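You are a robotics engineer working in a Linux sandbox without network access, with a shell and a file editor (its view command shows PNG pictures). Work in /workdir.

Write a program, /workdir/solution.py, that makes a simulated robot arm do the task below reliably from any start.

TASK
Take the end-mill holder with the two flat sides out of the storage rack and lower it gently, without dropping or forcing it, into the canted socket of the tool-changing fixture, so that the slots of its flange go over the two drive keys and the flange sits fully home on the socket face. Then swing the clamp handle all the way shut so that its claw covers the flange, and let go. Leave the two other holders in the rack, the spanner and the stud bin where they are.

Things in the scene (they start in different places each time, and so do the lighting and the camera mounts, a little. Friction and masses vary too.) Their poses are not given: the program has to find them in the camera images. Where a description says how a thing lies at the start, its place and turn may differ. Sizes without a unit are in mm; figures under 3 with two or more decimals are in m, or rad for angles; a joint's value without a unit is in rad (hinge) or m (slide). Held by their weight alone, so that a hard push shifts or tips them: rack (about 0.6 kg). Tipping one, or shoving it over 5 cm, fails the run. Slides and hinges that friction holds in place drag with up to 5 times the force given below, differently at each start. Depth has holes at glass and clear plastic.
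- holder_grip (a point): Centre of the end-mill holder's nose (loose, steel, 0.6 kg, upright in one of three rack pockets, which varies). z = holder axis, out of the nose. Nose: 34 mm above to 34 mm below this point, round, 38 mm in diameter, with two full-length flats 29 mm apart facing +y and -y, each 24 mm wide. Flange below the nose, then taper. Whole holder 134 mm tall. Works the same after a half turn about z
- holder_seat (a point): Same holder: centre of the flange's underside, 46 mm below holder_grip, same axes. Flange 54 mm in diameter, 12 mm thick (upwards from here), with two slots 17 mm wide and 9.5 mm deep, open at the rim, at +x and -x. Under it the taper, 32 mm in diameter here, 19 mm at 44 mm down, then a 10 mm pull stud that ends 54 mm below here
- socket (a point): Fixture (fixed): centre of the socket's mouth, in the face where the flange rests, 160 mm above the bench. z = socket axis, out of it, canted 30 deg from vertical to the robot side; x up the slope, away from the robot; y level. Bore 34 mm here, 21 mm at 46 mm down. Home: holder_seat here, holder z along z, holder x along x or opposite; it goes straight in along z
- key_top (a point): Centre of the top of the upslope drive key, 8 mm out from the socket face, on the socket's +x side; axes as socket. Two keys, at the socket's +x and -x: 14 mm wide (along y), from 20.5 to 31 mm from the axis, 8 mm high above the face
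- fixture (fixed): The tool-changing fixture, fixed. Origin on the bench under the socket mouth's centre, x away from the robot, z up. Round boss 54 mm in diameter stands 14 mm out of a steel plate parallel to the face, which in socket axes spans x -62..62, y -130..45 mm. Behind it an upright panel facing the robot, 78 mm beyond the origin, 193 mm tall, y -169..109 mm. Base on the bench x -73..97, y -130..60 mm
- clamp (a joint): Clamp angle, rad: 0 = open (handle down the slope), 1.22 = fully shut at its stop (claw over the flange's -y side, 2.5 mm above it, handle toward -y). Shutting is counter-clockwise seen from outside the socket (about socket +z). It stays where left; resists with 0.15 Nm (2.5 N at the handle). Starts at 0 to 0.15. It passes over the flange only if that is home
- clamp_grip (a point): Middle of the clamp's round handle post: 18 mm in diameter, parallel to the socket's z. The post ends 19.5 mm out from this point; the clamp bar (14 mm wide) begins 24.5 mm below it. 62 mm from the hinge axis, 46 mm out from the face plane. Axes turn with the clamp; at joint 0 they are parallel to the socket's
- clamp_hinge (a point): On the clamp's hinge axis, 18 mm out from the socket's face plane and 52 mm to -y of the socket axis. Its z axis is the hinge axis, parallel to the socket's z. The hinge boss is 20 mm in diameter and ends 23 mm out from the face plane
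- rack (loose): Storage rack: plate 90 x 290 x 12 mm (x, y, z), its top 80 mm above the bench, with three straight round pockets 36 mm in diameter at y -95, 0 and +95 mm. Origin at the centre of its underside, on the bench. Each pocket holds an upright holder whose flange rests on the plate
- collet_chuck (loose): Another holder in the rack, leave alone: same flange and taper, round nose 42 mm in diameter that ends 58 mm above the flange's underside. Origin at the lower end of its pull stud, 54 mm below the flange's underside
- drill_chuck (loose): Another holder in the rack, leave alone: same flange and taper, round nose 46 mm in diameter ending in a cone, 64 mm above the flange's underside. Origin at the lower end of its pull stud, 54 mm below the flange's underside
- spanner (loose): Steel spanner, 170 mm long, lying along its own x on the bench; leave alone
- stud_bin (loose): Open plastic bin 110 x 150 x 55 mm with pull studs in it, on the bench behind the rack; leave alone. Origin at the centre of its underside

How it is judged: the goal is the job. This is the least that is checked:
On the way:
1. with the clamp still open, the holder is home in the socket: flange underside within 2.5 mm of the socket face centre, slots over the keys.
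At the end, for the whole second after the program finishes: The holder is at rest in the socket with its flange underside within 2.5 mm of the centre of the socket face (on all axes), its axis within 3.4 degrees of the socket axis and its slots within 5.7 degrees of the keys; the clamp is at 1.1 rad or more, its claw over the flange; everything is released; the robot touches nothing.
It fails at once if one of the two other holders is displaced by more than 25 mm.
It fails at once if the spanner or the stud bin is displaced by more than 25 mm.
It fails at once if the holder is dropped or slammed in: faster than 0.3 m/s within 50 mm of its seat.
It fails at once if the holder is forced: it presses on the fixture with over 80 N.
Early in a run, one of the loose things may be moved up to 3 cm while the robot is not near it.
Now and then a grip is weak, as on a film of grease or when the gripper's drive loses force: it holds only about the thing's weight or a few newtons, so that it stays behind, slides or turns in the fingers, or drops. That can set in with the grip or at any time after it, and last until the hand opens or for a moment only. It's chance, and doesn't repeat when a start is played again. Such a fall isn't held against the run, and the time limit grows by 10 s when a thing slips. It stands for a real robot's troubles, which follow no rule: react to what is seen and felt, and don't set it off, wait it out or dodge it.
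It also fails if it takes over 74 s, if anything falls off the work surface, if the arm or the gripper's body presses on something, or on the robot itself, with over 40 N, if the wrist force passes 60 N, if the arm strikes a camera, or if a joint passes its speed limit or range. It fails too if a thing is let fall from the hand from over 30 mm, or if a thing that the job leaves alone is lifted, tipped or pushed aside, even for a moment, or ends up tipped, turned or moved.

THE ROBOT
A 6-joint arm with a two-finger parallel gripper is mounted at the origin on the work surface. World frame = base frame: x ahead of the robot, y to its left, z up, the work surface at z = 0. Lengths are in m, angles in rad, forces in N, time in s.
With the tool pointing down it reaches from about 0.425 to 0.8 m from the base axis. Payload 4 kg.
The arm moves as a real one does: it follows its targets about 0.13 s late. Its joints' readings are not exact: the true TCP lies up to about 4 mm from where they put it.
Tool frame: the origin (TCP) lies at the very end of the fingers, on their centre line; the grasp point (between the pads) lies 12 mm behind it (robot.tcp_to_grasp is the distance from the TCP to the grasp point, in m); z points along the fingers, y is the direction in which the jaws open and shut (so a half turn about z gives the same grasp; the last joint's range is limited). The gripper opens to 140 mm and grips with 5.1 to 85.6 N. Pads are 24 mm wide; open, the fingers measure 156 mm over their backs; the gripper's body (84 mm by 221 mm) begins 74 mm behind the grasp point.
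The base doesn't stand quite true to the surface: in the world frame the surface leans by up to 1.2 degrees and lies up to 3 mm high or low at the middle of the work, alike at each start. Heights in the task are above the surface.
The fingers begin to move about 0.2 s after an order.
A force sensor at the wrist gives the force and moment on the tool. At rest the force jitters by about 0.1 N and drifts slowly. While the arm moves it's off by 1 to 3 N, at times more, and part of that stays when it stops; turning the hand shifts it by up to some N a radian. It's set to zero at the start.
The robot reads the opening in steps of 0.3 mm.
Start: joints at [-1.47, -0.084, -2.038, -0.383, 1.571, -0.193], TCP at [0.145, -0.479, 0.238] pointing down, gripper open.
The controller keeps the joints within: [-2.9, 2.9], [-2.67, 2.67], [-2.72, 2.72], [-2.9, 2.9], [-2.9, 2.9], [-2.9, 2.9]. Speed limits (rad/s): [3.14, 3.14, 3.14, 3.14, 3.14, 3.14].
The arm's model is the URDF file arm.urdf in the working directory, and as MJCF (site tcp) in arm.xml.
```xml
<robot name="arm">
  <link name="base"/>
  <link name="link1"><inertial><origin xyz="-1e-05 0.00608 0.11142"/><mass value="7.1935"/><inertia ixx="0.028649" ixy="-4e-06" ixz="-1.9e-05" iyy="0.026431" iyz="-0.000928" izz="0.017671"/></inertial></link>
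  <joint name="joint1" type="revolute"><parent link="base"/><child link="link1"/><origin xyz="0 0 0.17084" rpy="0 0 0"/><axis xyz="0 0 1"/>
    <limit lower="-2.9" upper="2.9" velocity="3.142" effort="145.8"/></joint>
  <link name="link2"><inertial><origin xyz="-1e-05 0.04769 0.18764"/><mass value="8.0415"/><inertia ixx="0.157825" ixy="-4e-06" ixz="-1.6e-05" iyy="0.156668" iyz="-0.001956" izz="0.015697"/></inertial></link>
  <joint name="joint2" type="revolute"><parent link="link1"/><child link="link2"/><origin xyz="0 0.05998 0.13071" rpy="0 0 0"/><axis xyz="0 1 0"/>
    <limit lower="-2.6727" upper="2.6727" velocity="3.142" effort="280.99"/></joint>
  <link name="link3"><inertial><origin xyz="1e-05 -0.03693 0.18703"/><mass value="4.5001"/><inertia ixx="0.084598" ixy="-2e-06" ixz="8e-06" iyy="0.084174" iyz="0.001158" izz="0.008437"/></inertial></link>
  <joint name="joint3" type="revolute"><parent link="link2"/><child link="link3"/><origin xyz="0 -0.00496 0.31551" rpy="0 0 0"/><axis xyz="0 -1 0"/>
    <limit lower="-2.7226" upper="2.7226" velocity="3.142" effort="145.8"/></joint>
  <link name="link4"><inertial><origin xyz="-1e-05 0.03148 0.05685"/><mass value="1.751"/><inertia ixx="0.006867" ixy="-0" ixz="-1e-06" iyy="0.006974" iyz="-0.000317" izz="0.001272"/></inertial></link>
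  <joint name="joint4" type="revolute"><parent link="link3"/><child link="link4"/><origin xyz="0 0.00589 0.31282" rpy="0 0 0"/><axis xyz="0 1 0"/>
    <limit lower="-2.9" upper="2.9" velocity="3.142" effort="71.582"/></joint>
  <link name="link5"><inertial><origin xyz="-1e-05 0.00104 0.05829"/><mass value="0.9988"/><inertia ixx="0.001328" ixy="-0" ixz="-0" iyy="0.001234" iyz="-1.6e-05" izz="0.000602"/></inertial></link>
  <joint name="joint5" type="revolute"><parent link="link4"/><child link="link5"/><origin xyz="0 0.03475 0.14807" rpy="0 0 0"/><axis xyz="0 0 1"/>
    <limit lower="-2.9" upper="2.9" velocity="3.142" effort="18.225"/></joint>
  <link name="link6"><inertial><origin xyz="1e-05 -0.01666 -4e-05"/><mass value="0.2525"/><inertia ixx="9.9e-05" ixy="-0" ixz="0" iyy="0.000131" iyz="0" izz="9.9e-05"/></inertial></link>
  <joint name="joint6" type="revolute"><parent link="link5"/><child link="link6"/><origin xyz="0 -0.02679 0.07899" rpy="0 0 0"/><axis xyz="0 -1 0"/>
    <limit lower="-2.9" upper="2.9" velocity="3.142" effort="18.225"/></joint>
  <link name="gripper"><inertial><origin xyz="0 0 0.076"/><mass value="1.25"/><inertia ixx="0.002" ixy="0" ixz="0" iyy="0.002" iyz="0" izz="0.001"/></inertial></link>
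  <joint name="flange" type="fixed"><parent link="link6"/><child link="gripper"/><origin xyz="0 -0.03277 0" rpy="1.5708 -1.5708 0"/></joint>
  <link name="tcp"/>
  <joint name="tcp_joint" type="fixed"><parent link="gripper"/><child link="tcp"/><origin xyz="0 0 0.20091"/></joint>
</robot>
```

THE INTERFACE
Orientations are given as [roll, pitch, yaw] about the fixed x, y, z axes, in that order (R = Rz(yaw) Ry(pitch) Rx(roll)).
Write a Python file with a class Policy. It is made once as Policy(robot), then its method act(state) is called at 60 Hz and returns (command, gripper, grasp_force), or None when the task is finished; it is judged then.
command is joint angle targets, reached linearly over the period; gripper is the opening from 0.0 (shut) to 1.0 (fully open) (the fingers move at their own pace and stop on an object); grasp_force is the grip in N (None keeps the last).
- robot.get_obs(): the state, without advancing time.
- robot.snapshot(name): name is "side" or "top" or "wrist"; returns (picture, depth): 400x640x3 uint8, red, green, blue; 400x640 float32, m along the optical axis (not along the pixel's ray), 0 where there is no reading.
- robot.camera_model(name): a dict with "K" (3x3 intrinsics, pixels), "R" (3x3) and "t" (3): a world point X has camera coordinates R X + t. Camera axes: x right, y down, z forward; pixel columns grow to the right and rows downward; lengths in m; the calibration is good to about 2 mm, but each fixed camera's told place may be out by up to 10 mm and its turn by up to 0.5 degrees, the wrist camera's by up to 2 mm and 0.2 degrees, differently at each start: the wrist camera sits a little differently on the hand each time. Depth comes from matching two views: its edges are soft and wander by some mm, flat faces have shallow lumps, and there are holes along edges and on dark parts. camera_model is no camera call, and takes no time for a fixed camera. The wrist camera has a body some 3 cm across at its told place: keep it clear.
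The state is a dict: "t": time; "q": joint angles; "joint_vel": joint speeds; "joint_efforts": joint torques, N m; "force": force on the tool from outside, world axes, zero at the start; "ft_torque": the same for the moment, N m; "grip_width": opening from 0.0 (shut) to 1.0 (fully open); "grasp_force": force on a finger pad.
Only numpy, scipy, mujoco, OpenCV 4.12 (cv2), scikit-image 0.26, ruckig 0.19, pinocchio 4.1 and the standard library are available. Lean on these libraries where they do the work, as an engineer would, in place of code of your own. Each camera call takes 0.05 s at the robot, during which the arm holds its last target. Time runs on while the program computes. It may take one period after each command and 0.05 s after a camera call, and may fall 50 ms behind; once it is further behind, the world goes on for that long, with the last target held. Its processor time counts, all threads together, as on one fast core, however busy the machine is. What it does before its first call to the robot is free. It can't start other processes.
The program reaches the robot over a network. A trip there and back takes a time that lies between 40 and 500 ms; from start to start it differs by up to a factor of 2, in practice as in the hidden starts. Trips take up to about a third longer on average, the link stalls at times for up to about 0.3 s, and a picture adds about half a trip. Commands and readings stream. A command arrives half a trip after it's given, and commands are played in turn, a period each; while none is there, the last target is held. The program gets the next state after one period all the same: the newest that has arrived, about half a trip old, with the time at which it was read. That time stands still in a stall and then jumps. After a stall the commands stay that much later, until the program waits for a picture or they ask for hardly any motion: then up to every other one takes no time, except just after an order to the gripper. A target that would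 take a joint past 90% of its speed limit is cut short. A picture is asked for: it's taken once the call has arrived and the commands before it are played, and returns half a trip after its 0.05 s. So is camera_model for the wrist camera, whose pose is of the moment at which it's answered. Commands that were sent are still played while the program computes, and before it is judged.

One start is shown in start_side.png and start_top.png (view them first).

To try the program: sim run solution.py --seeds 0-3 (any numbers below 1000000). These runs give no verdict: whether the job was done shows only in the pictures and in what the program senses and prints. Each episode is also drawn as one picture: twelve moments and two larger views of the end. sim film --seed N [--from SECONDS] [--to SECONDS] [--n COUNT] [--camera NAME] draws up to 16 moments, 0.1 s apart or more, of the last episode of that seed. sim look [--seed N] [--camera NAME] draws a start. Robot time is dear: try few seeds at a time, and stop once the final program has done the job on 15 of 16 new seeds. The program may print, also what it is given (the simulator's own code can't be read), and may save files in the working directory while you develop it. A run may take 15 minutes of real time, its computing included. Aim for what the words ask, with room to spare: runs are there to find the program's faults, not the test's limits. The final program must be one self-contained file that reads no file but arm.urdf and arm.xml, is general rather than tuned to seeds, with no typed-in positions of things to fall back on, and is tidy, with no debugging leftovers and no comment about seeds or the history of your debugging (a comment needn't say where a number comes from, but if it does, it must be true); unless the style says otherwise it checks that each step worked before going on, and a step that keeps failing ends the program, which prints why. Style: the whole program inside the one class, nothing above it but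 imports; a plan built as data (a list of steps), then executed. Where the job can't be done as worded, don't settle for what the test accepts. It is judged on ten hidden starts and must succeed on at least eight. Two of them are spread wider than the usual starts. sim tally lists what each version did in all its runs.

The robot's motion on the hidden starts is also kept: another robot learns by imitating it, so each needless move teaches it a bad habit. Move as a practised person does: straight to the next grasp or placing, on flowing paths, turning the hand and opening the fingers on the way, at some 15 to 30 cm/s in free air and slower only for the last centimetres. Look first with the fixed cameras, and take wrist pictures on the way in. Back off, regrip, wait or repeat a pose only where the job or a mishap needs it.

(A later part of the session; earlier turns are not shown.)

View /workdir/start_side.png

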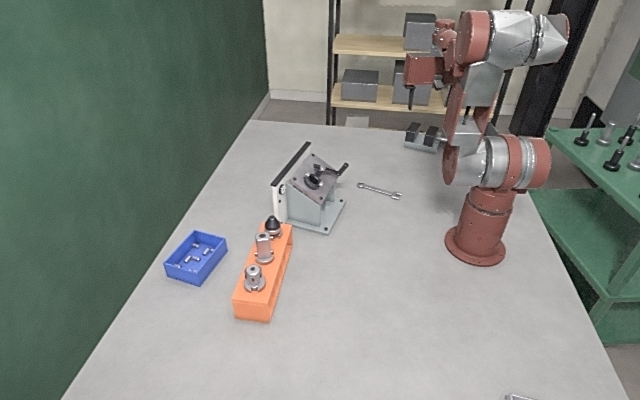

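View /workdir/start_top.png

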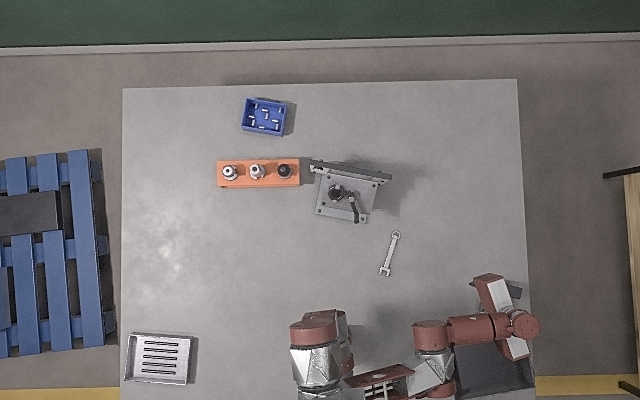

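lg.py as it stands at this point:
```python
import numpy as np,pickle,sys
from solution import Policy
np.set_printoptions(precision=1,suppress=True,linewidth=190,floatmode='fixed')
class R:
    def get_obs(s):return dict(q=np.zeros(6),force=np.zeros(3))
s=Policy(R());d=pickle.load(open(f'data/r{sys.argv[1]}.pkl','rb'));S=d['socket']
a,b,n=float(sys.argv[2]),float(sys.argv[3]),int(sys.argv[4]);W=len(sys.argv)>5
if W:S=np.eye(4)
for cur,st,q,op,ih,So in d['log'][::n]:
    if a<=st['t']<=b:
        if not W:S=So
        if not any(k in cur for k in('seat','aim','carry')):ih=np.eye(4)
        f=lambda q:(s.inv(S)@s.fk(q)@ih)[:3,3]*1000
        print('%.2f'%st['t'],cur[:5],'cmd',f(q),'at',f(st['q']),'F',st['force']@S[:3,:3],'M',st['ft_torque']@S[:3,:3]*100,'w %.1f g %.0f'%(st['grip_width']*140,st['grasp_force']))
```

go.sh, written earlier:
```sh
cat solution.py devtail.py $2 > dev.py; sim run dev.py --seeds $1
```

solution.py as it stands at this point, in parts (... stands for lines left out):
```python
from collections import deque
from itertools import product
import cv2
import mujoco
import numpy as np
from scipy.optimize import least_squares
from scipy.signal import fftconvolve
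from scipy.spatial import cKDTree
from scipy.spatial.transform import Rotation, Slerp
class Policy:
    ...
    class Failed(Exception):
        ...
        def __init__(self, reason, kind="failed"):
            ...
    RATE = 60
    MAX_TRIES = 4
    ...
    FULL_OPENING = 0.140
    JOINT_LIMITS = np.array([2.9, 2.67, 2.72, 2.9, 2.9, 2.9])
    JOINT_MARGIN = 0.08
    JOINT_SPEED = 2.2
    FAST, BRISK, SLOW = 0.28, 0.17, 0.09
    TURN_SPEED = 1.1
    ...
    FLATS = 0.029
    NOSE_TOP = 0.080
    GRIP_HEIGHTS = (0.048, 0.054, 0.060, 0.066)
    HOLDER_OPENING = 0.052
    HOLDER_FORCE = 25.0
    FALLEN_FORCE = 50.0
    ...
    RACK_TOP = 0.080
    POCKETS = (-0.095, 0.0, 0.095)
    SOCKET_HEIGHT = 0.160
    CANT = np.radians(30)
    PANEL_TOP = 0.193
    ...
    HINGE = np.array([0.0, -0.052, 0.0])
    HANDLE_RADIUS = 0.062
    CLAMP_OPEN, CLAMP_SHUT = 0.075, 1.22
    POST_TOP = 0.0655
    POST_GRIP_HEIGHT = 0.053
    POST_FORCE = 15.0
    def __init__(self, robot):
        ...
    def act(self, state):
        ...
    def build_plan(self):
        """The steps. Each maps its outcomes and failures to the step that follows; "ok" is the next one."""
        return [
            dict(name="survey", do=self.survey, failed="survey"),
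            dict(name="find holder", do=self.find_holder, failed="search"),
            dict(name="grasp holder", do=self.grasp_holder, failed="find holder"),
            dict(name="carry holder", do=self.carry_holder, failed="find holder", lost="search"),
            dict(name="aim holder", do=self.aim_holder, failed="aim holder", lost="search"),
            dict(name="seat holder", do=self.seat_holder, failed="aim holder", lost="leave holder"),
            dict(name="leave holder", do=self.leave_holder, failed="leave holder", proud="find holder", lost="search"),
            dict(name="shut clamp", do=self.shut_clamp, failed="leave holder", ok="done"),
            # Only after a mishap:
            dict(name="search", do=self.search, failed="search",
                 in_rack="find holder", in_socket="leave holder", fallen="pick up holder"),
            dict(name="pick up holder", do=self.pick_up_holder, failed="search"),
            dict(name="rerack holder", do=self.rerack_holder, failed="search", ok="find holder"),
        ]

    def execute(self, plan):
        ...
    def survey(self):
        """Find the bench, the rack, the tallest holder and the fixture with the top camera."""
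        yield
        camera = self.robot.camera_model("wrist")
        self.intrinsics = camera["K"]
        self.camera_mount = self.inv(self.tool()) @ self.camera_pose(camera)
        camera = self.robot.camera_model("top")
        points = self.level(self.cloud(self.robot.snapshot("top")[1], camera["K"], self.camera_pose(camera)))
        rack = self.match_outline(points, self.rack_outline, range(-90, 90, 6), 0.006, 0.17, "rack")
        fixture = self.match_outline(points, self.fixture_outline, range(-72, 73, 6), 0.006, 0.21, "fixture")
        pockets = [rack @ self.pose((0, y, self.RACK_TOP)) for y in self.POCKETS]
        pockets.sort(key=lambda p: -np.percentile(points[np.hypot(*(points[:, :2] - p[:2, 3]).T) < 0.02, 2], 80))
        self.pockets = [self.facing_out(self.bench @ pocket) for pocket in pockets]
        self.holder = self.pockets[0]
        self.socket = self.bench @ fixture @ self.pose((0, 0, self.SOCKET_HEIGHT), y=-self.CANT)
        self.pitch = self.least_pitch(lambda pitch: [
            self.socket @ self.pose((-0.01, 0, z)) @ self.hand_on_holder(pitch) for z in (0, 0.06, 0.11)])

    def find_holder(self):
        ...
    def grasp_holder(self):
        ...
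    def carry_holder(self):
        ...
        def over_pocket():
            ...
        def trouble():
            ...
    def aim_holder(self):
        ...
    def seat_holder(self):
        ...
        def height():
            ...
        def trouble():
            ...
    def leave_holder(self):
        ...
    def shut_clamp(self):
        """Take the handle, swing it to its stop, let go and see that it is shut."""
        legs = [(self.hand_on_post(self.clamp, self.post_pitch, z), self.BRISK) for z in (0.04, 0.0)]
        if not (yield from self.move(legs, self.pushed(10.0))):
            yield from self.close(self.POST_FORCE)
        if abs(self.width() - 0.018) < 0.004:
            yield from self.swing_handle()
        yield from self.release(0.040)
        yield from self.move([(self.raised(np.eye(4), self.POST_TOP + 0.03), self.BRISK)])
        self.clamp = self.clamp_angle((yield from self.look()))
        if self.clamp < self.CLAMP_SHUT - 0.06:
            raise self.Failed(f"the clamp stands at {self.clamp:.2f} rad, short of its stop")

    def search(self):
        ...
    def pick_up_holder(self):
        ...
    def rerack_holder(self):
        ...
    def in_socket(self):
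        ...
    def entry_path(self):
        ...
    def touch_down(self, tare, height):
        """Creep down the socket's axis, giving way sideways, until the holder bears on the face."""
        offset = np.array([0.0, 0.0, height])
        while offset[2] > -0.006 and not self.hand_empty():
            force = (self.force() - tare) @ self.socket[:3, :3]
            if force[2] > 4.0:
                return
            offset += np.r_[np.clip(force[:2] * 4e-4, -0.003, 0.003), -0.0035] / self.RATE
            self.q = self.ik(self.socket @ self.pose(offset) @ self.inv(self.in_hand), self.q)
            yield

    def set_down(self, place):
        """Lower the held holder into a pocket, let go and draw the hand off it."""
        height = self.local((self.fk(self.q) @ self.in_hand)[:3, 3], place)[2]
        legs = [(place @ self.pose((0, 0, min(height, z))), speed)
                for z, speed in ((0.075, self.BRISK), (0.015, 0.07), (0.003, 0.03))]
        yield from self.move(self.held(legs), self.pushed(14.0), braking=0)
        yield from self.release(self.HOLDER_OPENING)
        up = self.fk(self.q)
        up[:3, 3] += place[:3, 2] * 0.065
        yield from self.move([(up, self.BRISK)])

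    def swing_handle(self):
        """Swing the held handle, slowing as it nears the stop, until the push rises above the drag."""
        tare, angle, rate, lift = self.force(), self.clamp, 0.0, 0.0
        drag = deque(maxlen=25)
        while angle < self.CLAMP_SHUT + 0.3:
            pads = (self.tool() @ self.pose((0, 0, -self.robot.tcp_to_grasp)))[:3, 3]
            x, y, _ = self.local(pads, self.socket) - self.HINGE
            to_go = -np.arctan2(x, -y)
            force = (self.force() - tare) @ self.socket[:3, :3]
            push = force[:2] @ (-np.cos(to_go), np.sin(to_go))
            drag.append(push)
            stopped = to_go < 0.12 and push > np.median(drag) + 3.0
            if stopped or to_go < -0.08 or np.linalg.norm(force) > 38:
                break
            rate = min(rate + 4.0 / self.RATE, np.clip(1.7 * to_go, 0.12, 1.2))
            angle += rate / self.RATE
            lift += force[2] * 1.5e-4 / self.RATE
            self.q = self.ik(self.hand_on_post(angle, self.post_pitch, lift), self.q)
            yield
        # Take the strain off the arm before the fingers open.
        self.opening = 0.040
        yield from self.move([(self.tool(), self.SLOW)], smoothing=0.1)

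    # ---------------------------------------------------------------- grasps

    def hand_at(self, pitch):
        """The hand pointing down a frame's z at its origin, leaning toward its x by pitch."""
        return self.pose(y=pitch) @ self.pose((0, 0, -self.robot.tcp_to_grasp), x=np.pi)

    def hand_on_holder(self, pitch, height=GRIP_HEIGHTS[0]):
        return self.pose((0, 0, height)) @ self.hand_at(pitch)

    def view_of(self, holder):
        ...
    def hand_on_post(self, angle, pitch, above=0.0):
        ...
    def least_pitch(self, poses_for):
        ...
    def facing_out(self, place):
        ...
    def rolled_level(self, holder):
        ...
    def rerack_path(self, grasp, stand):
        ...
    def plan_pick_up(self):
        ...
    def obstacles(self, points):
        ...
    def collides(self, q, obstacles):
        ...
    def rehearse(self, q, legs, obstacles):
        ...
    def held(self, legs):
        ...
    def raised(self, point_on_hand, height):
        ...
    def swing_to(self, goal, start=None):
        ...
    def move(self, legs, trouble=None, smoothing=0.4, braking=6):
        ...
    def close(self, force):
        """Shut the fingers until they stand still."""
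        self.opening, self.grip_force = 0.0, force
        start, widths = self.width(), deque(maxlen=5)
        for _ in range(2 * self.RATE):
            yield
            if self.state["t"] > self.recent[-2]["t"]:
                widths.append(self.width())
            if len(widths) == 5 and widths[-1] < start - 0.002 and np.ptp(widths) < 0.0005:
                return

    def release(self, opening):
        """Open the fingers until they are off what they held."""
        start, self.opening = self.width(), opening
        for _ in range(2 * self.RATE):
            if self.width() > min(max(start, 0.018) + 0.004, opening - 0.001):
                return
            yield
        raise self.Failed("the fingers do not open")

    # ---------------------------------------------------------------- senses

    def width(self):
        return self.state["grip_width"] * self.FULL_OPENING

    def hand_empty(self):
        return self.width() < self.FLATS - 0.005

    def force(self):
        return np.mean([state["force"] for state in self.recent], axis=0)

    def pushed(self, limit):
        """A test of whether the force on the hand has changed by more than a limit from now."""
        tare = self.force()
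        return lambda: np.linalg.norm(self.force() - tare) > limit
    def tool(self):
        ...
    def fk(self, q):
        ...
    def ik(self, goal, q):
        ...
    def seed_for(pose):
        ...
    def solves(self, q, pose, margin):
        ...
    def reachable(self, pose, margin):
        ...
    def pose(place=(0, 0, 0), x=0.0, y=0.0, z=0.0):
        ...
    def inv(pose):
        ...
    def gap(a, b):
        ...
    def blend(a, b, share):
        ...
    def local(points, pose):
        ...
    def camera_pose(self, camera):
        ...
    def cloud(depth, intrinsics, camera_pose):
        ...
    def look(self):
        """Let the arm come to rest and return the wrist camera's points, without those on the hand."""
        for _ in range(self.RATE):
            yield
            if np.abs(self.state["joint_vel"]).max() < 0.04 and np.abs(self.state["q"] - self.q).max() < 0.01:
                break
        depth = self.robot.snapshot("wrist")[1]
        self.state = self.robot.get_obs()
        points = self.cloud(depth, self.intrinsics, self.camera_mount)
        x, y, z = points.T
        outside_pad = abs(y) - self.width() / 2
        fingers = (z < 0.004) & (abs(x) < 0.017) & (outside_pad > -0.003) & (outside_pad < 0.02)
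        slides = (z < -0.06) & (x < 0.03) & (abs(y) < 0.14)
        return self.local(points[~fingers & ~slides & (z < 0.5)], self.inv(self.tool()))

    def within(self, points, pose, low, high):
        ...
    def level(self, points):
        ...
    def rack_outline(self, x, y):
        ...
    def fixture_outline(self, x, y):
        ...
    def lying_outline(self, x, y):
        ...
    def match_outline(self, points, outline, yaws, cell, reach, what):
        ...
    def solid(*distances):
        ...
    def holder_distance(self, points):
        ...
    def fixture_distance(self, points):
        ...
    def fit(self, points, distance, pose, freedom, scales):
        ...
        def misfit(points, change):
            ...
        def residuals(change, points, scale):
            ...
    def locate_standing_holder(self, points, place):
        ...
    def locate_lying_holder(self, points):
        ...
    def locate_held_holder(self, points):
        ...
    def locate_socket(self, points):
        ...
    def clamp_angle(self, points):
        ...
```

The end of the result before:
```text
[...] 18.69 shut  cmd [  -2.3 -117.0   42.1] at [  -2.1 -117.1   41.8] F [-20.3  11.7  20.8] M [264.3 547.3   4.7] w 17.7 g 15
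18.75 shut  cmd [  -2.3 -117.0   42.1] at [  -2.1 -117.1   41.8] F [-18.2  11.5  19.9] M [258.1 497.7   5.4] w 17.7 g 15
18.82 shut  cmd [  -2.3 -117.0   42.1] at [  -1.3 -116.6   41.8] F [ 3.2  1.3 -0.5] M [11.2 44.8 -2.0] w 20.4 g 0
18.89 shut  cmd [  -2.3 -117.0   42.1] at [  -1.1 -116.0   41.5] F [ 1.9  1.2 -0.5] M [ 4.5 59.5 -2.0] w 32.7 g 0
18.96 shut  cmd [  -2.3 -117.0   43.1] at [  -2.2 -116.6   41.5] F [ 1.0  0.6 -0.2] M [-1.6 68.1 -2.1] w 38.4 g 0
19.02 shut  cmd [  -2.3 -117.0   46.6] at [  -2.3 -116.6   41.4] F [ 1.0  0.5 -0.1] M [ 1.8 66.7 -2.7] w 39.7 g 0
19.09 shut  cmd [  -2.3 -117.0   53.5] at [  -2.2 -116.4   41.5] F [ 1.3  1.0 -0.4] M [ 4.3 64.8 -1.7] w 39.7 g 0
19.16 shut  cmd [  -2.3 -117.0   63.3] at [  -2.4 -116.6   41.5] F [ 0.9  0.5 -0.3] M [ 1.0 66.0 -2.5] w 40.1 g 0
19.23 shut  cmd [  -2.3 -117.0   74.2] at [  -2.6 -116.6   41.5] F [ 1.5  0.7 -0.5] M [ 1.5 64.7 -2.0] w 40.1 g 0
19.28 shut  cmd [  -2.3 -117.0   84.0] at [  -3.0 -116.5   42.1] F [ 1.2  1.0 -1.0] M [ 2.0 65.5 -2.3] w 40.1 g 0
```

```bash
cd /workdir; cat > ed.py <<'E'
s=open('solution.py').read()
def between(a,b,new):
    global s
    i=s.index(a);j=s.index(b,i);s=s[:i]+new+s[j:]
def rep(a,b):
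    global s
    assert s.count(a)==1,(s.count(a),a)
    s=s.replace(a,b)
def save(): open('solution.py','w').write(s)
E
python - <<'E'
from ed import *
rep("""        self.pockets = [self.facing_out(self.bench @ pocket) for pocket in pockets]
""","""        self.pockets = [self.bench @ pocket for pocket in pockets]
""")
rep("""        pockets = [rack @ self.pose((0, y""","""        if rack[:3, 0] @ rack[:3, 3] < 0:
            rack = rack @ self.pose(z=np.pi)
        pockets = [rack @ self.pose((0, y""")
between("    def swing_handle","    # ---------------------------------------------------------------- grasps",'''    def swing_handle(self):
        """Swing the held handle, slowing as it nears the stop, until the push rises above the drag.

        The hand gives way to any force that is not along the handle's arc.
        """
        tare, angle, rate, give = self.force(), self.clamp, 0.0, np.zeros(3)
        drag = deque(maxlen=25)
        while angle < self.CLAMP_SHUT + 0.3:
            pads = (self.tool() @ self.pose((0, 0, -self.robot.tcp_to_grasp)))[:3, 3]
            x, y, _ = self.local(pads, self.socket) - self.HINGE
            to_go = -np.arctan2(x, -y)
            along = self.socket[:3, :3] @ (np.cos(to_go), -np.sin(to_go), 0)
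            force = self.force() - tare
            push = -force @ along
            drag.append(push)
            stopped = to_go < 0.12 and push > np.median(drag) + 3.0
            if stopped or to_go < -0.08 or np.linalg.norm(force) > 38:
                return
            if self.fresh() or to_go > 0.3:
                rate = min(rate + 4.0 / self.RATE, np.clip(1.8 * (to_go - 0.04), 0.09, 1.2))
                angle += rate / self.RATE
                give += (force + push * along) * 2.5e-4 / self.RATE
            hand = self.hand_on_post(angle, self.post_pitch)
            hand[:3, 3] += give
            self.q = self.ik(hand, self.q)
            yield

''')
rep("""            offset += np.r_[np.clip(force[:2] * 4e-4, -0.003, 0.003), -0.0035] / self.RATE
""","""            if self.fresh():
                offset += np.r_[np.clip(force[:2] * 4e-4, -0.003, 0.003), -0.0035] / self.RATE
""")
between("    def release","    # ---------------------------------------------------------------- senses",'''    def release(self, opening):
        """Open the fingers until they are off what they held, and meanwhile take the strain off the arm."""
        start, self.opening = self.width(), opening
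        rest = self.state["q"]
        for _ in range(2 * self.RATE):
            if self.width() > min(max(start, 0.018) + 0.004, opening - 0.001):
                return
            self.q = self.q + np.clip(0.3 * (rest - self.q), -0.01, 0.01)
            yield
        raise self.Failed("the fingers do not open")

    def settle(self):
        """Wait until the arm has caught up with its target and is at rest."""
        for _ in range(self.RATE):
            yield
            if np.abs(self.state["joint_vel"]).max() < 0.04 and np.abs(self.state["q"] - self.q).max() < 0.01:
                return

''')
rep('''        for _ in range(self.RATE):
            yield
            if np.abs(self.state["joint_vel"]).max() < 0.04 and np.abs(self.state["q"] - self.q).max() < 0.01:
                break
        depth''','''        yield from self.settle()
        depth''')
rep('''            if self.state["t"] > self.recent[-2]["t"]:''','''            if self.fresh():''')
rep('''    def width(self):''','''    def fresh(self):
        """Whether the readings are coming in, rather than held up by a stall in the link."""
        return self.recent[-1]["t"] > self.recent[0]["t"]

    def width(self):''')
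rep('''        yield from self.move(self.held(legs), self.pushed(14.0), braking=0)
''','''        if not (yield from self.move(self.held(legs), self.pushed(14.0), braking=0)):
            yield from self.settle()
''')
rep("self.CLAMP_SHUT - 0.06","self.CLAMP_SHUT - 0.04")
save()
E
cat > inj_drop.py <<'E'
_Q=Policy
class Policy(_Q):
    STEP,AT,N='carry holder',%s,%s
    k=0
    def act(s,st):
        r=_Q.act(s,st)
        if r and (s.cur==s.STEP or s.k>0):
            s.k+=1
            if s.AT<=s.k<s.AT+s.N: r=(r[0],%s/140,r[2])
        return r
E
mk(){ printf "$(cat inj_drop.py)\n" $1 $2 $3 > inj.py; }; mk 85 25 45; sh go.sh 11-13 inj.py
```

```text
seed 11: ran (44.78 s, 1.83 s of it while the program computed)
  peaks (forces smoothed over 0.04 s; joint_speed as a share of its limit): {'wrist_N': 32.45, 'joint_speed': 0.41}
  printed:
    0.00 survey
    0.00 find holder
         standing [ 9.3  0.1 -2.  -0.2  0.1 27.1]
    4.08 grasp holder
         width 28.7
    6.02 carry holder
    carry holder: the holder slipped out of the fingers
    8.40 search
    search: the holder is not to be seen
    9.91 search
         lying [ 255.7 -176.9   18.4] axis [98.8 12.6 -9.1] y [ 12.7 -99.2   0.2]
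    11.78 pick up holder
         lying [ 261.2 -174.    16.8] axis [98.8 12.3 -8.9] y [-12.   99.2   3.6]
         width 28.7
    18.41 rerack holder
         in hand moved [-0.3 -1.4  0.   0.2 -0.1  0. ]
    25.39 find holder
         standing [-0.9 -3.   0.4 -0.2 -0.  60.2]
    28.29 grasp holder
         width 28.7
    30.70 carry holder
    33.04 aim holder
         socket moved [ 5.7  4.3 -7.3 -0.3 -0.2 -1.3]
         in hand moved [ 0.5 -2.1 -1.  -0.1  0.1  0. ]
    33.52 seat holder
    36.23 leave holder
         socket moved [ 0.1 -0.3 -0.2  0.1 -0.   0.6]
         standing [-1.1  0.1  0.  -0.1 -0.  -0.9]
         clamp 0.078
    38.20 shut clamp
         width 17.7
         clamp 1.281
    Done: the holder is home and the clamp is shut.
    tag 3bbf07 socket [ 534.4 -215.5  150.6] pitch 0.0 0.0
    Fmax [('surve', 0), ('find ', 3), ('grasp', 5), ('carry', 8), ('searc', 3), ('pick ', 4), ('rerac', 7), ('find ', 2), ('grasp', 3), ('carry', 8), ('aim h', 7), ('seat ', 6), ('leave', 15), ('shut ', 34)]
seed 12: ran (15.55 s, 2.06 s of it while the program computed)
  peaks (forces smoothed over 0.04 s; joint_speed as a share of its limit): {'wrist_N': 9.19, 'joint_speed': 0.29}
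  printed:
    0.00 survey
    0.00 find holder
         standing [ -8.9 -10.7   5.6  -0.6   0.8  16.2]
    5.21 grasp holder
         width 28.7
    6.92 carry holder
    carry holder: the holder slipped out of the fingers
    9.24 search
         lying [561.5  53.   24. ] axis [-63.8 -76.3 -10.3] y [ 77.  -63.7  -4.6]
    10.60 pick up holder
    pick up holder: there is no free grasp on the lying holder
    10.60 search
         lying [561.6  53.6  23.9] axis [-63.5 -76.6 -10.3] y [ 77.2 -63.3  -5.3]
    11.72 pick up holder
    pick up holder: there is no free grasp on the lying holder
    11.72 search
         lying [561.7  53.3  23.9] axis [-63.6 -76.5 -10.1] y [ 77.1 -63.5  -3.8]
    12.72 pick up holder
    pick up holder: there is no free grasp on the lying holder
    12.72 search
         lying [561.7  53.2  23.9] axis [-63.7 -76.4 -10.2] y [-77.1  63.5   5.8]
    13.72 pick up holder
    pick up holder: there is no free grasp on the lying holder
    Stopped: the step 'pick up holder' failed 4 times.
    tag 1a4598 socket [506.5 -89.4 149.1] pitch 5.0 0.0
    Fmax [('surve', 0), ('find ', 5), ('grasp', 4), ('carry', 9), ('searc', 3), ('pick ', 0)]
seed 13: ran (25.14 s, 0.65 s of it while the program computed)
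  peaks (forces smoothed over 0.04 s; joint_speed as a share of its limit): {'wrist_N': 31.77, 'joint_speed': 0.38}
  printed:
    0.00 survey
    0.00 find holder
         standing [ -9.8 -10.3   0.2  -0.5   0.3  17.3]
    4.42 grasp holder
         width 28.7
    6.19 carry holder
    carry holder: the grip went weak, so the holder was put back
    8.09 find holder
         standing [ 0.8 -2.6  0.3  0.   0.4  1.1]
    9.07 grasp holder
         width 29.0
    10.72 carry holder
    13.25 aim holder
         socket moved [-12.3  -3.    6.8  -0.3   0.5  -0.8]
         in hand moved [-5.2 -2.4 -1.5 -0.   3.3  0. ]
    13.72 seat holder
    16.47 leave holder
         socket moved [-0.  -0.2 -0.3  0.1 -0.   0.3]
         standing [-1.3  0.6 -0.1  0.1  0.  -1.3]
         clamp 0.017
    18.36 shut clamp
         width 17.7
         clamp 1.265
    Done: the holder is home and the clamp is shut.
    tag b2d14e socket [ 557.8 -222.5  153.5] pitch 0.0 0.0
    Fmax [('surve', 0), ('find ', 2), ('grasp', 5), ('carry', 2), ('find ', 2), ('grasp', 6), ('carry', 8), ('aim h', 7), ('seat ', 7), ('leave', 15), ('shut ', 32)]
seed 11 drawn, picture: /workdir/pics/film_29_11.png
seed 12 drawn, picture: /workdir/pics/film_29_12.png
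seed 13 drawn, picture: /workdir/pics/film_29_13.png
3 run
```

View /workdir/pics/film_29_11.png

View /workdir/pics/film_29_12.png

```bash
cd /workdir; python lg.py b2d14e 5.9 8.2 4 w;  python lg.py b2d14e 10.3 13.3 5 w; python lg.py 3bbf07 7.2 8.6 4 w
```

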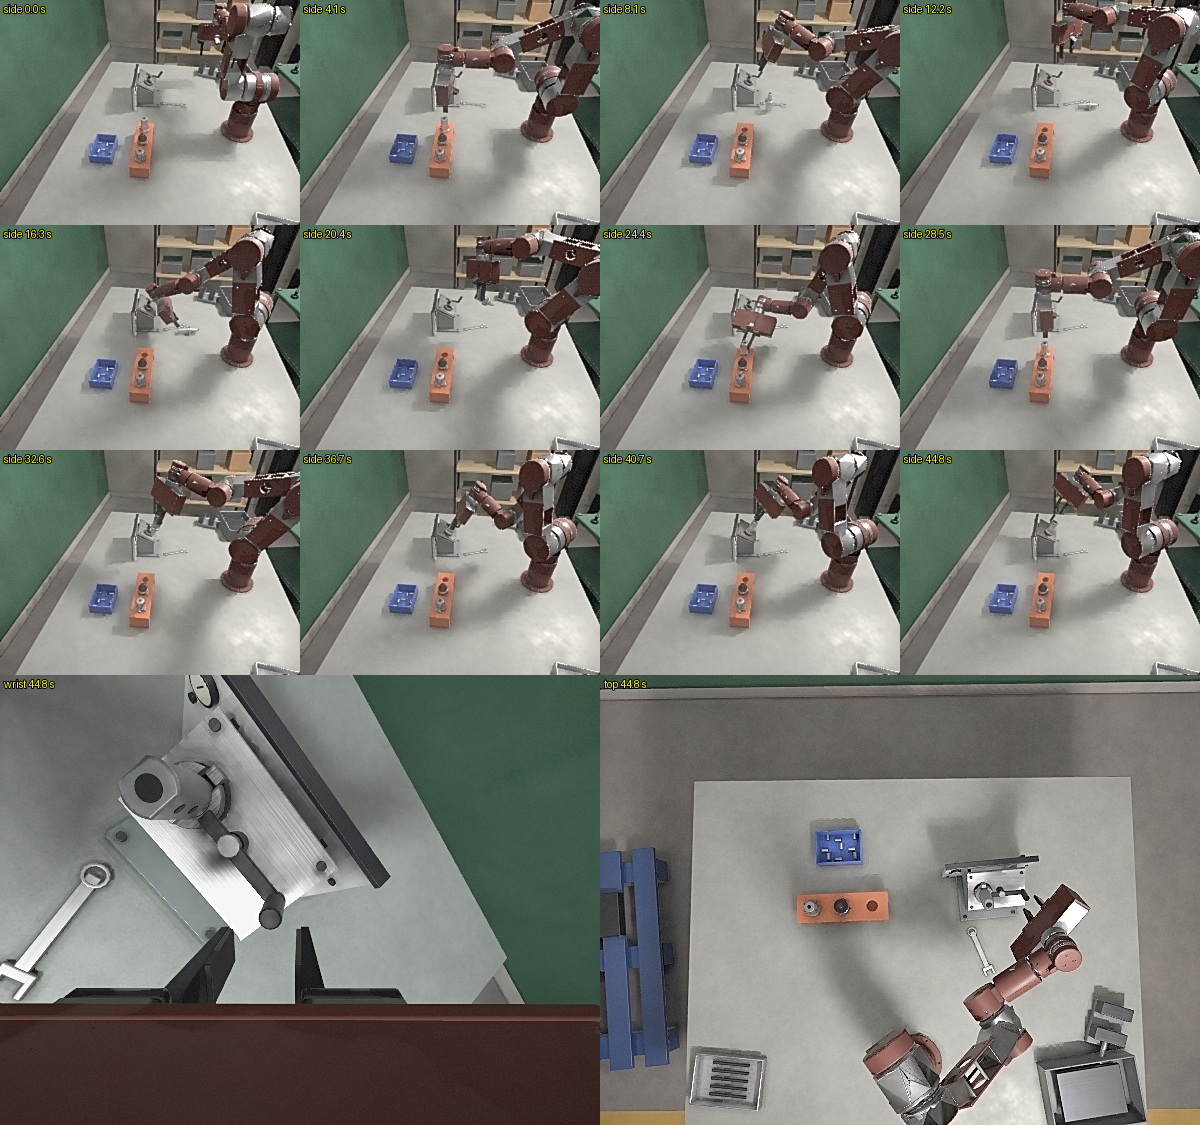

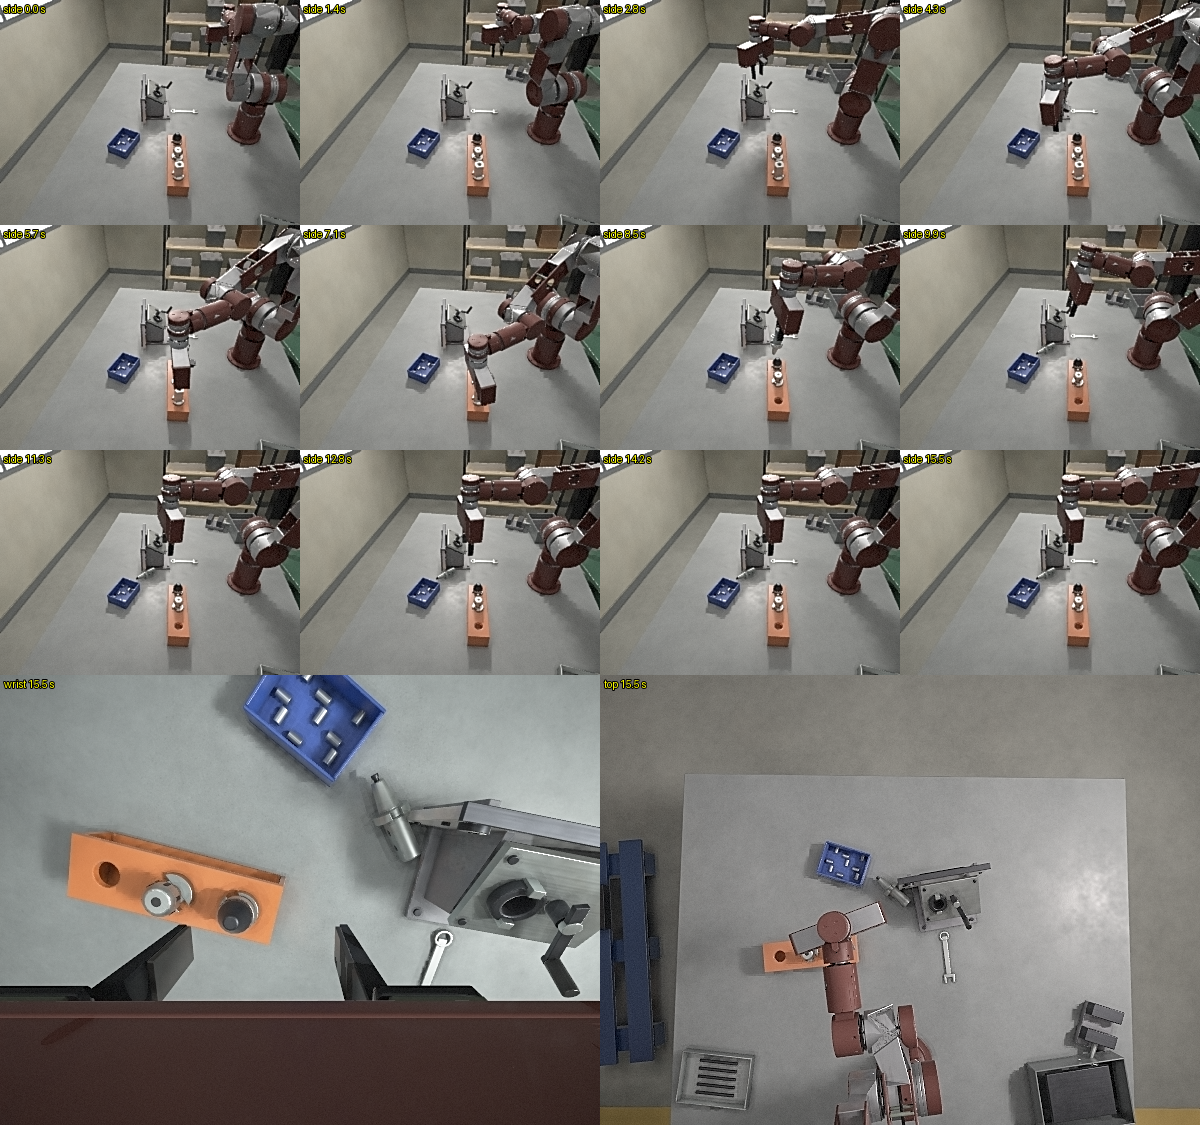

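```text
5.91 grasp cmd [472.6 213.0 135.0] at [473.0 213.5 135.8] F [ 0.1 -0.1  0.3] M [1.3 1.6 1.0] w 52.1 g 0
5.97 grasp cmd [472.6 213.0 135.0] at [473.1 213.4 135.9] F [ 0.1 -0.3  0.2] M [1.2 1.2 1.1] w 51.8 g 0
6.04 grasp cmd [472.6 213.0 135.0] at [473.0 213.3 135.8] F [ 0.4 -0.5 -0.0] M [0.6 2.5 1.3] w 43.1 g 0
6.11 grasp cmd [472.6 213.0 135.0] at [472.9 214.0 135.7] F [0.2 4.4 1.0] M [87.6  2.0  2.7] w 29.7 g 1
6.17 grasp cmd [472.6 213.0 135.0] at [473.0 213.2 135.6] F [-0.4  0.4  0.1] M [17.8 25.0  0.2] w 28.7 g 25
6.23 carry cmd [473.0 213.4  80.5] at [473.4 213.5  81.1] F [0.6 0.1 0.9] M [ 2.4 -8.8 -0.2] w 28.7 g 25
6.31 carry cmd [473.0 213.4  81.1] at [473.5 213.7  81.1] F [ 0.0 -0.0  1.8] M [25.7  6.5  2.2] w 28.7 g 25
6.38 carry cmd [473.0 213.4  82.4] at [473.5 213.7  81.1] F [0.3 0.1 1.6] M [30.2  3.7  2.5] w 28.7 g 18
6.44 carry cmd [473.0 213.4  83.0] at [473.4 213.7  81.0] F [0.6 0.0 1.5] M [27.8 -4.0  1.5] w 28.7 g 18
6.50 carry cmd [473.0 213.4  83.0] at [473.4 213.7  81.0] F [0.4 0.3 1.8] M [29.7 -3.3  2.7] w 28.7 g 18
6.58 carry cmd [473.0 213.4  83.0] at [472.7 213.6  81.0] F [1.8 0.7 0.3] M [ 45.7 -28.9  -1.7] w 28.7 g 18
6.64 carry cmd [473.0 213.4  83.0] at [471.9 213.5  81.1] F [ 1.1  1.1 -1.4] M [ 45.9 -16.9  -1.0] w 28.7 g 18
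6.71 carry cmd [473.0 213.4  83.0] at [471.8 213.5  81.5] F [ 0.3  1.0 -1.6] M [43.8 -0.9  0.4] w 28.7 g 18
6.78 carry cmd [473.0 213.4  83.0] at [471.8 213.5  81.6] F [ 0.3  0.7 -2.0] M [41.2  3.4  1.4] w 28.7 g 18
6.78 carry cmd [473.0 213.4  83.0] at [471.8 213.5  81.7] F [ 0.2  0.7 -1.8] M [40.5  5.2  1.5] w 28.7 g 18
6.78 carry cmd [472.4 213.5  82.3] at [471.8 213.5  81.7] F [ 0.2  0.7 -1.8] M [40.5  5.2  1.5] w 28.7 g 18
6.97 carry cmd [471.9 213.5  81.8] at [472.3 213.5  82.4] F [-0.4  0.5 -1.7] M [35.9 14.1  2.7] w 28.7 g 18
7.04 carry cmd [471.8 213.5  81.7] at [472.5 213.5  82.5] F [-0.1  0.3 -1.8] M [37.5 15.0  2.8] w 28.7 g 18
7.11 carry cmd [471.8 213.5  81.7] at [472.6 213.5  82.7] F [-0.0  0.6 -1.4] M [38.4 15.1  2.3] w 28.7 g 18
7.17 carry cmd [471.8 213.5  81.7] at [472.6 213.5  82.7] F [-0.3  0.6 -1.2] M [38.6 15.1  2.8] w 28.7 g 18
7.24 carry cmd [471.8 213.5  81.7] at [472.6 213.5  82.7] F [-0.3  0.6 -1.4] M [38.9 16.5  2.5] w 28.7 g 18
7.31 carry cmd [471.8 213.5  81.7] at [473.1 212.9  83.0] F [ 0.5 -0.2  0.1] M [5.1 1.7 1.0] w 33.7 g 0
7.38 carry cmd [471.8 213.5  81.8] at [473.1 212.9  83.0] F [ 0.3 -0.7  0.4] M [-1.0  0.6  0.7] w 45.4 g 0
7.44 carry cmd [471.8 213.5  83.3] at [472.8 212.9  82.7] F [ 0.3 -0.4 -0.3] M [0.9 2.4 1.5] w 50.4 g 0
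7.51 carry cmd [471.7 213.4  87.6] at [472.7 213.0  82.7] F [ 0.3 -0.3  0.3] M [1.9 0.5 1.2] w 51.8 g 0
7.58 carry cmd [471.7 213.4  95.4] at [472.5 213.1  82.4] F [ 0.4 -0.3 -0.1] M [1.3 1.2 1.5] w 51.8 g 0
7.64 carry cmd [471.6 213.3 105.7] at [472.3 213.1  82.3] F [ 0.3 -0.8 -0.0] M [-0.0  0.0  1.0] w 52.1 g 0
7.71 carry cmd [471.6 213.2 117.0] at [471.3 212.9  82.0] F [ 0.8  0.1 -0.5] M [ 2.2 -1.6  0.9] w 52.1 g 0
7.78 carry cmd [471.5 213.1 127.9] at [469.7 212.5  83.3] F [ 0.6 -0.6 -1.5] M [-0.3  3.0  1.8] w 52.1 g 0
7.84 carry cmd [471.4 213.1 137.2] at [469.8 212.6  89.5] F [ 0.7  0.0 -1.2] M [1.7 1.0 1.1] w 52.1 g 0
7.91 carry cmd [471.4 213.0 143.3] at [470.5 212.8  98.9] F [ 0.9 -0.6 -0.5] M [ 1.0 -0.8  1.8] w 52.1 g 0
7.97 carry cmd [471.4 213.0 146.0] at [470.9 212.9 109.7] F [ 0.2 -0.7 -0.2] M [1.6 0.4 1.2] w 51.1 g 0
8.04 carry cmd [471.4 213.0 146.6] at [471.3 213.0 120.9] F [ 0.3 -0.9  0.5] M [1.4 0.0 1.3] w 46.7 g 0
8.11 find  cmd [471.2 212.6 201.1] at [471.5 212.8 186.0] F [ 0.1 -0.3  0.6] M [1.7 0.5 0.8] w 45.4 g 0
8.18 find  cmd [471.2 212.6 201.7] at [471.8 212.8 194.2] F [ 0.4 -0.3  0.8] M [1.1 0.7 1.2] w 45.1 g 0
10.32 grasp cmd [474.0 210.5 135.3] at [473.7 210.0 135.9] F [ 0.1 -0.3 -0.6] M [0.9 0.4 0.7] w 52.1 g 0
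10.40 grasp cmd [474.0 210.5 135.3] at [474.4 210.2 135.8] F [ 0.5 -0.3  0.1] M [1.2 0.2 1.1] w 52.1 g 0
10.48 grasp cmd [474.0 210.5 135.3] at [474.7 210.3 136.1] F [ 0.5 -0.3  0.1] M [1.7 0.7 1.0] w 52.1 g 0
10.57 grasp cmd [474.0 210.5 135.3] at [474.5 210.3 135.9] F [ 0.1 -0.2  0.1] M [0.5 0.7 1.1] w 43.1 g 0
10.65 grasp cmd [474.0 210.5 135.3] at [474.2 212.1 136.2] F [ 1.1  3.1 -2.7] M [81.0 -8.6  0.4] w 29.0 g 25
10.73 carry cmd [474.0 211.0  80.8] at [474.3 212.9  81.6] F [0.7 2.9 1.4] M [91.1 -2.8  2.5] w 29.0 g 25
10.82 carry cmd [474.0 211.0  81.1] at [474.2 212.9  81.6] F [0.9 2.6 0.9] M [ 75.0 -12.1   2.2] w 29.0 g 25
10.90 carry cmd [474.0 210.9  83.2] at [474.2 212.9  81.6] F [0.7 2.9 1.3] M [ 81.9 -11.8   2.6] w 29.0 g 25
10.98 carry cmd [474.0 210.9  88.1] at [474.2 212.9  81.6] F [0.8 3.7 1.9] M [102.8  -4.3   2.1] w 29.0 g 25
11.07 carry cmd [474.0 210.8  96.6] at [474.1 212.8  81.6] F [1.8 4.7 2.0] M [129.2 -31.1   2.5] w 29.0 g 25
11.15 carry cmd [474.0 210.7 110.4] at [472.1 212.0  81.7] F [ 3.3  4.4 -5.5] M [129.9 -74.1   1.9] w 29.0 g 25
11.23 carry cmd [474.0 210.6 130.0] at [469.7 209.9  83.8] F [ 1.2  1.2 -7.9] M [ 51.4 -21.3   1.6] w 29.0 g 25
11.32 carry cmd [474.0 210.4 152.8] at [470.0 208.8  92.5] F [ 0.7 -0.3 -6.2] M [ 0.2 -5.3  1.6] w 28.7 g 25
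11.40 carry cmd [474.0 209.7 175.8] at [470.1 208.4 105.8] F [ 0.8 -0.6 -6.8] M [ 1.6 -2.9  1.6] w 28.7 g 25
11.48 carry cmd [474.5 205.4 197.0] at [470.3 208.4 124.4] F [ 0.1 -0.2 -7.1] M [1.7 0.9 2.0] w 28.7 g 25
11.57 carry cmd [475.6 194.2 214.6] at [471.4 208.5 147.2] F [-0.0  0.1 -5.7] M [ 5.3 -3.2  2.1] w 28.7 g 25
11.65 carry cmd [477.4 177.3 229.3] at [472.4 207.8 170.6] F [ 0.2  0.8 -6.1] M [27.7  1.9  1.8] w 28.7 g 25
11.73 carry cmd [479.3 158.4 243.0] at [473.3 203.6 192.1] F [ 0.8  2.5 -4.7] M [31.2 -1.0  1.4] w 28.7 g 25
11.81 carry cmd [481.3 139.5 256.6] at [474.4 194.2 208.5] F [ 0.3  2.2 -4.1] M [25.7  1.9  2.3] w 28.7 g 25
11.90 carry cmd [483.3 120.0 268.3] at [476.0 176.8 225.2] F [ 0.8  0.5 -5.6] M [14.1 11.3  2.1] w 28.7 g 25
11.97 carry cmd [485.5  99.1 274.9] at [477.7 160.4 238.1] F [ 0.8 -0.8 -6.1] M [ 4.3 14.7  1.6] w 28.7 g 25
12.06 carry cmd [487.8  76.7 275.8] at [479.5 141.6 251.6] F [ 0.1 -0.5 -5.6] M [ 7.4 24.6  2.5] w 28.7 g 25
12.15 carry cmd [490.3  53.5 274.0] at [482.0 119.9 264.9] F [ 0.1  0.2 -4.1] M [ 6.3 29.3  2.1] w 28.7 g 25
12.23 carry cmd [492.8  30.3 271.8] at [484.4  99.3 272.0] F [ 0.1  0.6 -3.2] M [11.4 35.2  2.6] w 28.7 g 25
12.32 carry cmd [495.2   7.0 269.7] at [486.6  77.1 273.5] F [-0.0  0.3 -3.9] M [ 5.7 42.0  0.9] w 28.7 g 25
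12.40 carry cmd [497.7 -16.3 267.7] at [488.3  54.2 271.5] F [ 0.1 -0.2 -4.6] M [ 5.3 56.1  1.4] w 28.7 g 25
12.47 carry cmd [500.1 -39.7 265.7] at [490.2  33.4 269.3] F [ 0.9  0.4 -4.9] M [ 4.4 63.4  1.6] w 28.7 g 25
12.57 carry cmd [502.5 -63.0 263.8] at [492.9   7.9 267.1] F [ 0.7 -0.1 -6.0] M [ 5.5 69.5  1.3] w 28.7 g 25
12.65 carry cmd [504.9 -86.4 261.9] at [495.4 -15.3 265.0] F [ 0.5 -0.2 -5.1] M [ 6.0 77.7  2.1] w 28.7 g 25
12.73 carry cmd [ 507.3 -109.8  260.0] at [497.8 -38.6 263.0] F [ 0.2  0.1 -5.5] M [ 6.6 80.5  1.8] w 28.7 g 25
12.82 carry cmd [ 509.6 -133.2  258.2] at [500.3 -61.9 261.7] F [ 0.5  0.7 -5.4] M [ 8.6 89.7  3.6] w 28.7 g 25
12.90 carry cmd [ 511.9 -156.5  256.5] at [502.6 -85.3 259.9] F [ 0.3  0.1 -5.6] M [ 12.3 107.6   3.2] w 28.7 g 25
12.98 carry cmd [ 513.9 -177.4  255.0] at [ 505.0 -108.6  258.1] F [ 0.2  0.9 -4.8] M [ 11.6 107.4   3.1] w 28.7 g 25
13.07 carry cmd [ 515.2 -190.9  254.0] at [ 507.4 -132.0  256.3] F [ 0.2 -1.3 -4.6] M [ 11.7 114.9   2.0] w 28.7 g 25
13.15 carry cmd [ 515.7 -195.9  253.6] at [ 509.5 -155.2  254.3] F [ 0.1 -1.3 -5.5] M [  5.2 120.8  -0.8] w 28.7 g 25
13.22 carry cmd [ 515.8 -196.5  253.6] at [ 510.7 -174.0  252.3] F [-0.4 -1.8 -5.6] M [ -8.3 128.1  -9.7] w 28.7 g 25
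7.25 carry cmd [494.7  34.6 274.4] at [500.0  90.1 235.9] F [ 0.9  1.0 -4.4] M [-0.7 14.0 -0.1] w 28.7 g 25
7.32 carry cmd [492.8  17.5 275.6] at [498.4  76.7 248.3] F [-0.6 -0.2 -5.0] M [-1.3 22.8  0.0] w 28.7 g 25
7.38 carry cmd [490.7  -0.4 274.3] at [497.1  62.8 259.8] F [ 0.1  1.2 -5.2] M [ 0.2 26.6  0.8] w 28.7 g 25
7.44 carry cmd [488.7 -18.5 272.4] at [495.9  49.8 268.0] F [-0.3  0.9 -2.9] M [ 2.1 27.5  1.4] w 28.7 g 25
7.52 carry cmd [486.6 -36.7 270.5] at [493.9  31.9 273.6] F [-0.7  1.2 -3.3] M [ 1.2 33.2  1.5] w 28.7 g 25
7.58 carry cmd [484.6 -54.9 268.6] at [491.7  14.7 274.3] F [-0.3  1.1 -4.4] M [-4.9 41.9  1.0] w 28.7 g 25
7.65 carry cmd [482.5 -73.1 266.8] at [489.2  -3.0 272.6] F [ 0.3  0.8 -4.5] M [-9.0 52.6  1.3] w 28.7 g 25
7.72 carry cmd [480.4 -91.3 265.0] at [486.8 -21.0 270.5] F [ 0.1  0.9 -4.8] M [-10.4  61.2   1.2] w 28.7 g 25
7.78 carry cmd [ 478.3 -109.5  263.2] at [485.5 -39.1 270.0] F [ 0.9 -0.0  0.7] M [-8.0 33.5  0.3] w 33.7 g 0
7.85 carry cmd [ 476.2 -127.8  261.4] at [484.4 -57.6 270.1] F [0.2 0.1 1.7] M [-5.3 33.8  0.5] w 42.1 g 0
7.92 carry cmd [ 474.1 -146.1  259.7] at [482.1 -75.8 267.8] F [-0.8  0.1 -1.2] M [-5.7 42.6  0.5] w 44.4 g 0
7.98 carry cmd [ 472.0 -164.4  258.0] at [479.9 -93.9 265.8] F [0.1 1.3 0.6] M [-5.8 45.0  0.0] w 44.7 g 0
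8.05 carry cmd [ 470.0 -181.7  256.4] at [ 477.9 -112.2  264.1] F [-0.7 -0.8 -0.3] M [-6.9 47.7  1.0] w 45.1 g 0
8.12 carry cmd [ 468.4 -195.6  255.1] at [ 475.8 -130.5  262.7] F [-0.3 -0.0  0.0] M [-6.6 53.8  0.6] w 45.1 g 0
8.18 carry cmd [ 467.4 -204.1  254.4] at [ 473.9 -148.9  261.5] F [0.0 0.0 0.3] M [-6.9 55.1  0.6] w 42.4 g 0
8.25 carry cmd [ 467.0 -207.4  254.1] at [ 471.6 -166.9  259.7] F [-0.5 -0.3 -0.1] M [-10.1  60.0  -0.8] w 31.4 g 0
8.32 carry cmd [ 466.9 -208.1  254.0] at [ 469.3 -183.3  257.7] F [-0.4 -1.5  0.2] M [-16.2  65.5  -4.6] w 17.4 g 0
8.38 carry cmd [ 466.9 -208.4  254.0] at [ 467.4 -195.8  256.0] F [-0.9 -1.9  0.3] M [-18.4  69.8  -6.2] w 5.0 g 0
8.45 searc cmd [ 448.8 -210.6  285.6] at [ 448.5 -205.6  286.8] F [-1.1 -1.4 -0.5] M [-17.8  72.6  -5.3] w 1.3 g 0
8.52 searc cmd [ 449.3 -209.3  286.2] at [ 448.3 -208.8  286.7] F [-0.4 -0.8 -0.3] M [-10.5  67.8  -1.7] w 0.3 g 0
8.58 searc cmd [ 451.2 -204.4  288.1] at [ 448.6 -210.0  286.9] F [-0.2 -0.0  0.1] M [-7.6 66.7 -0.1] w 0.3 g 0
```

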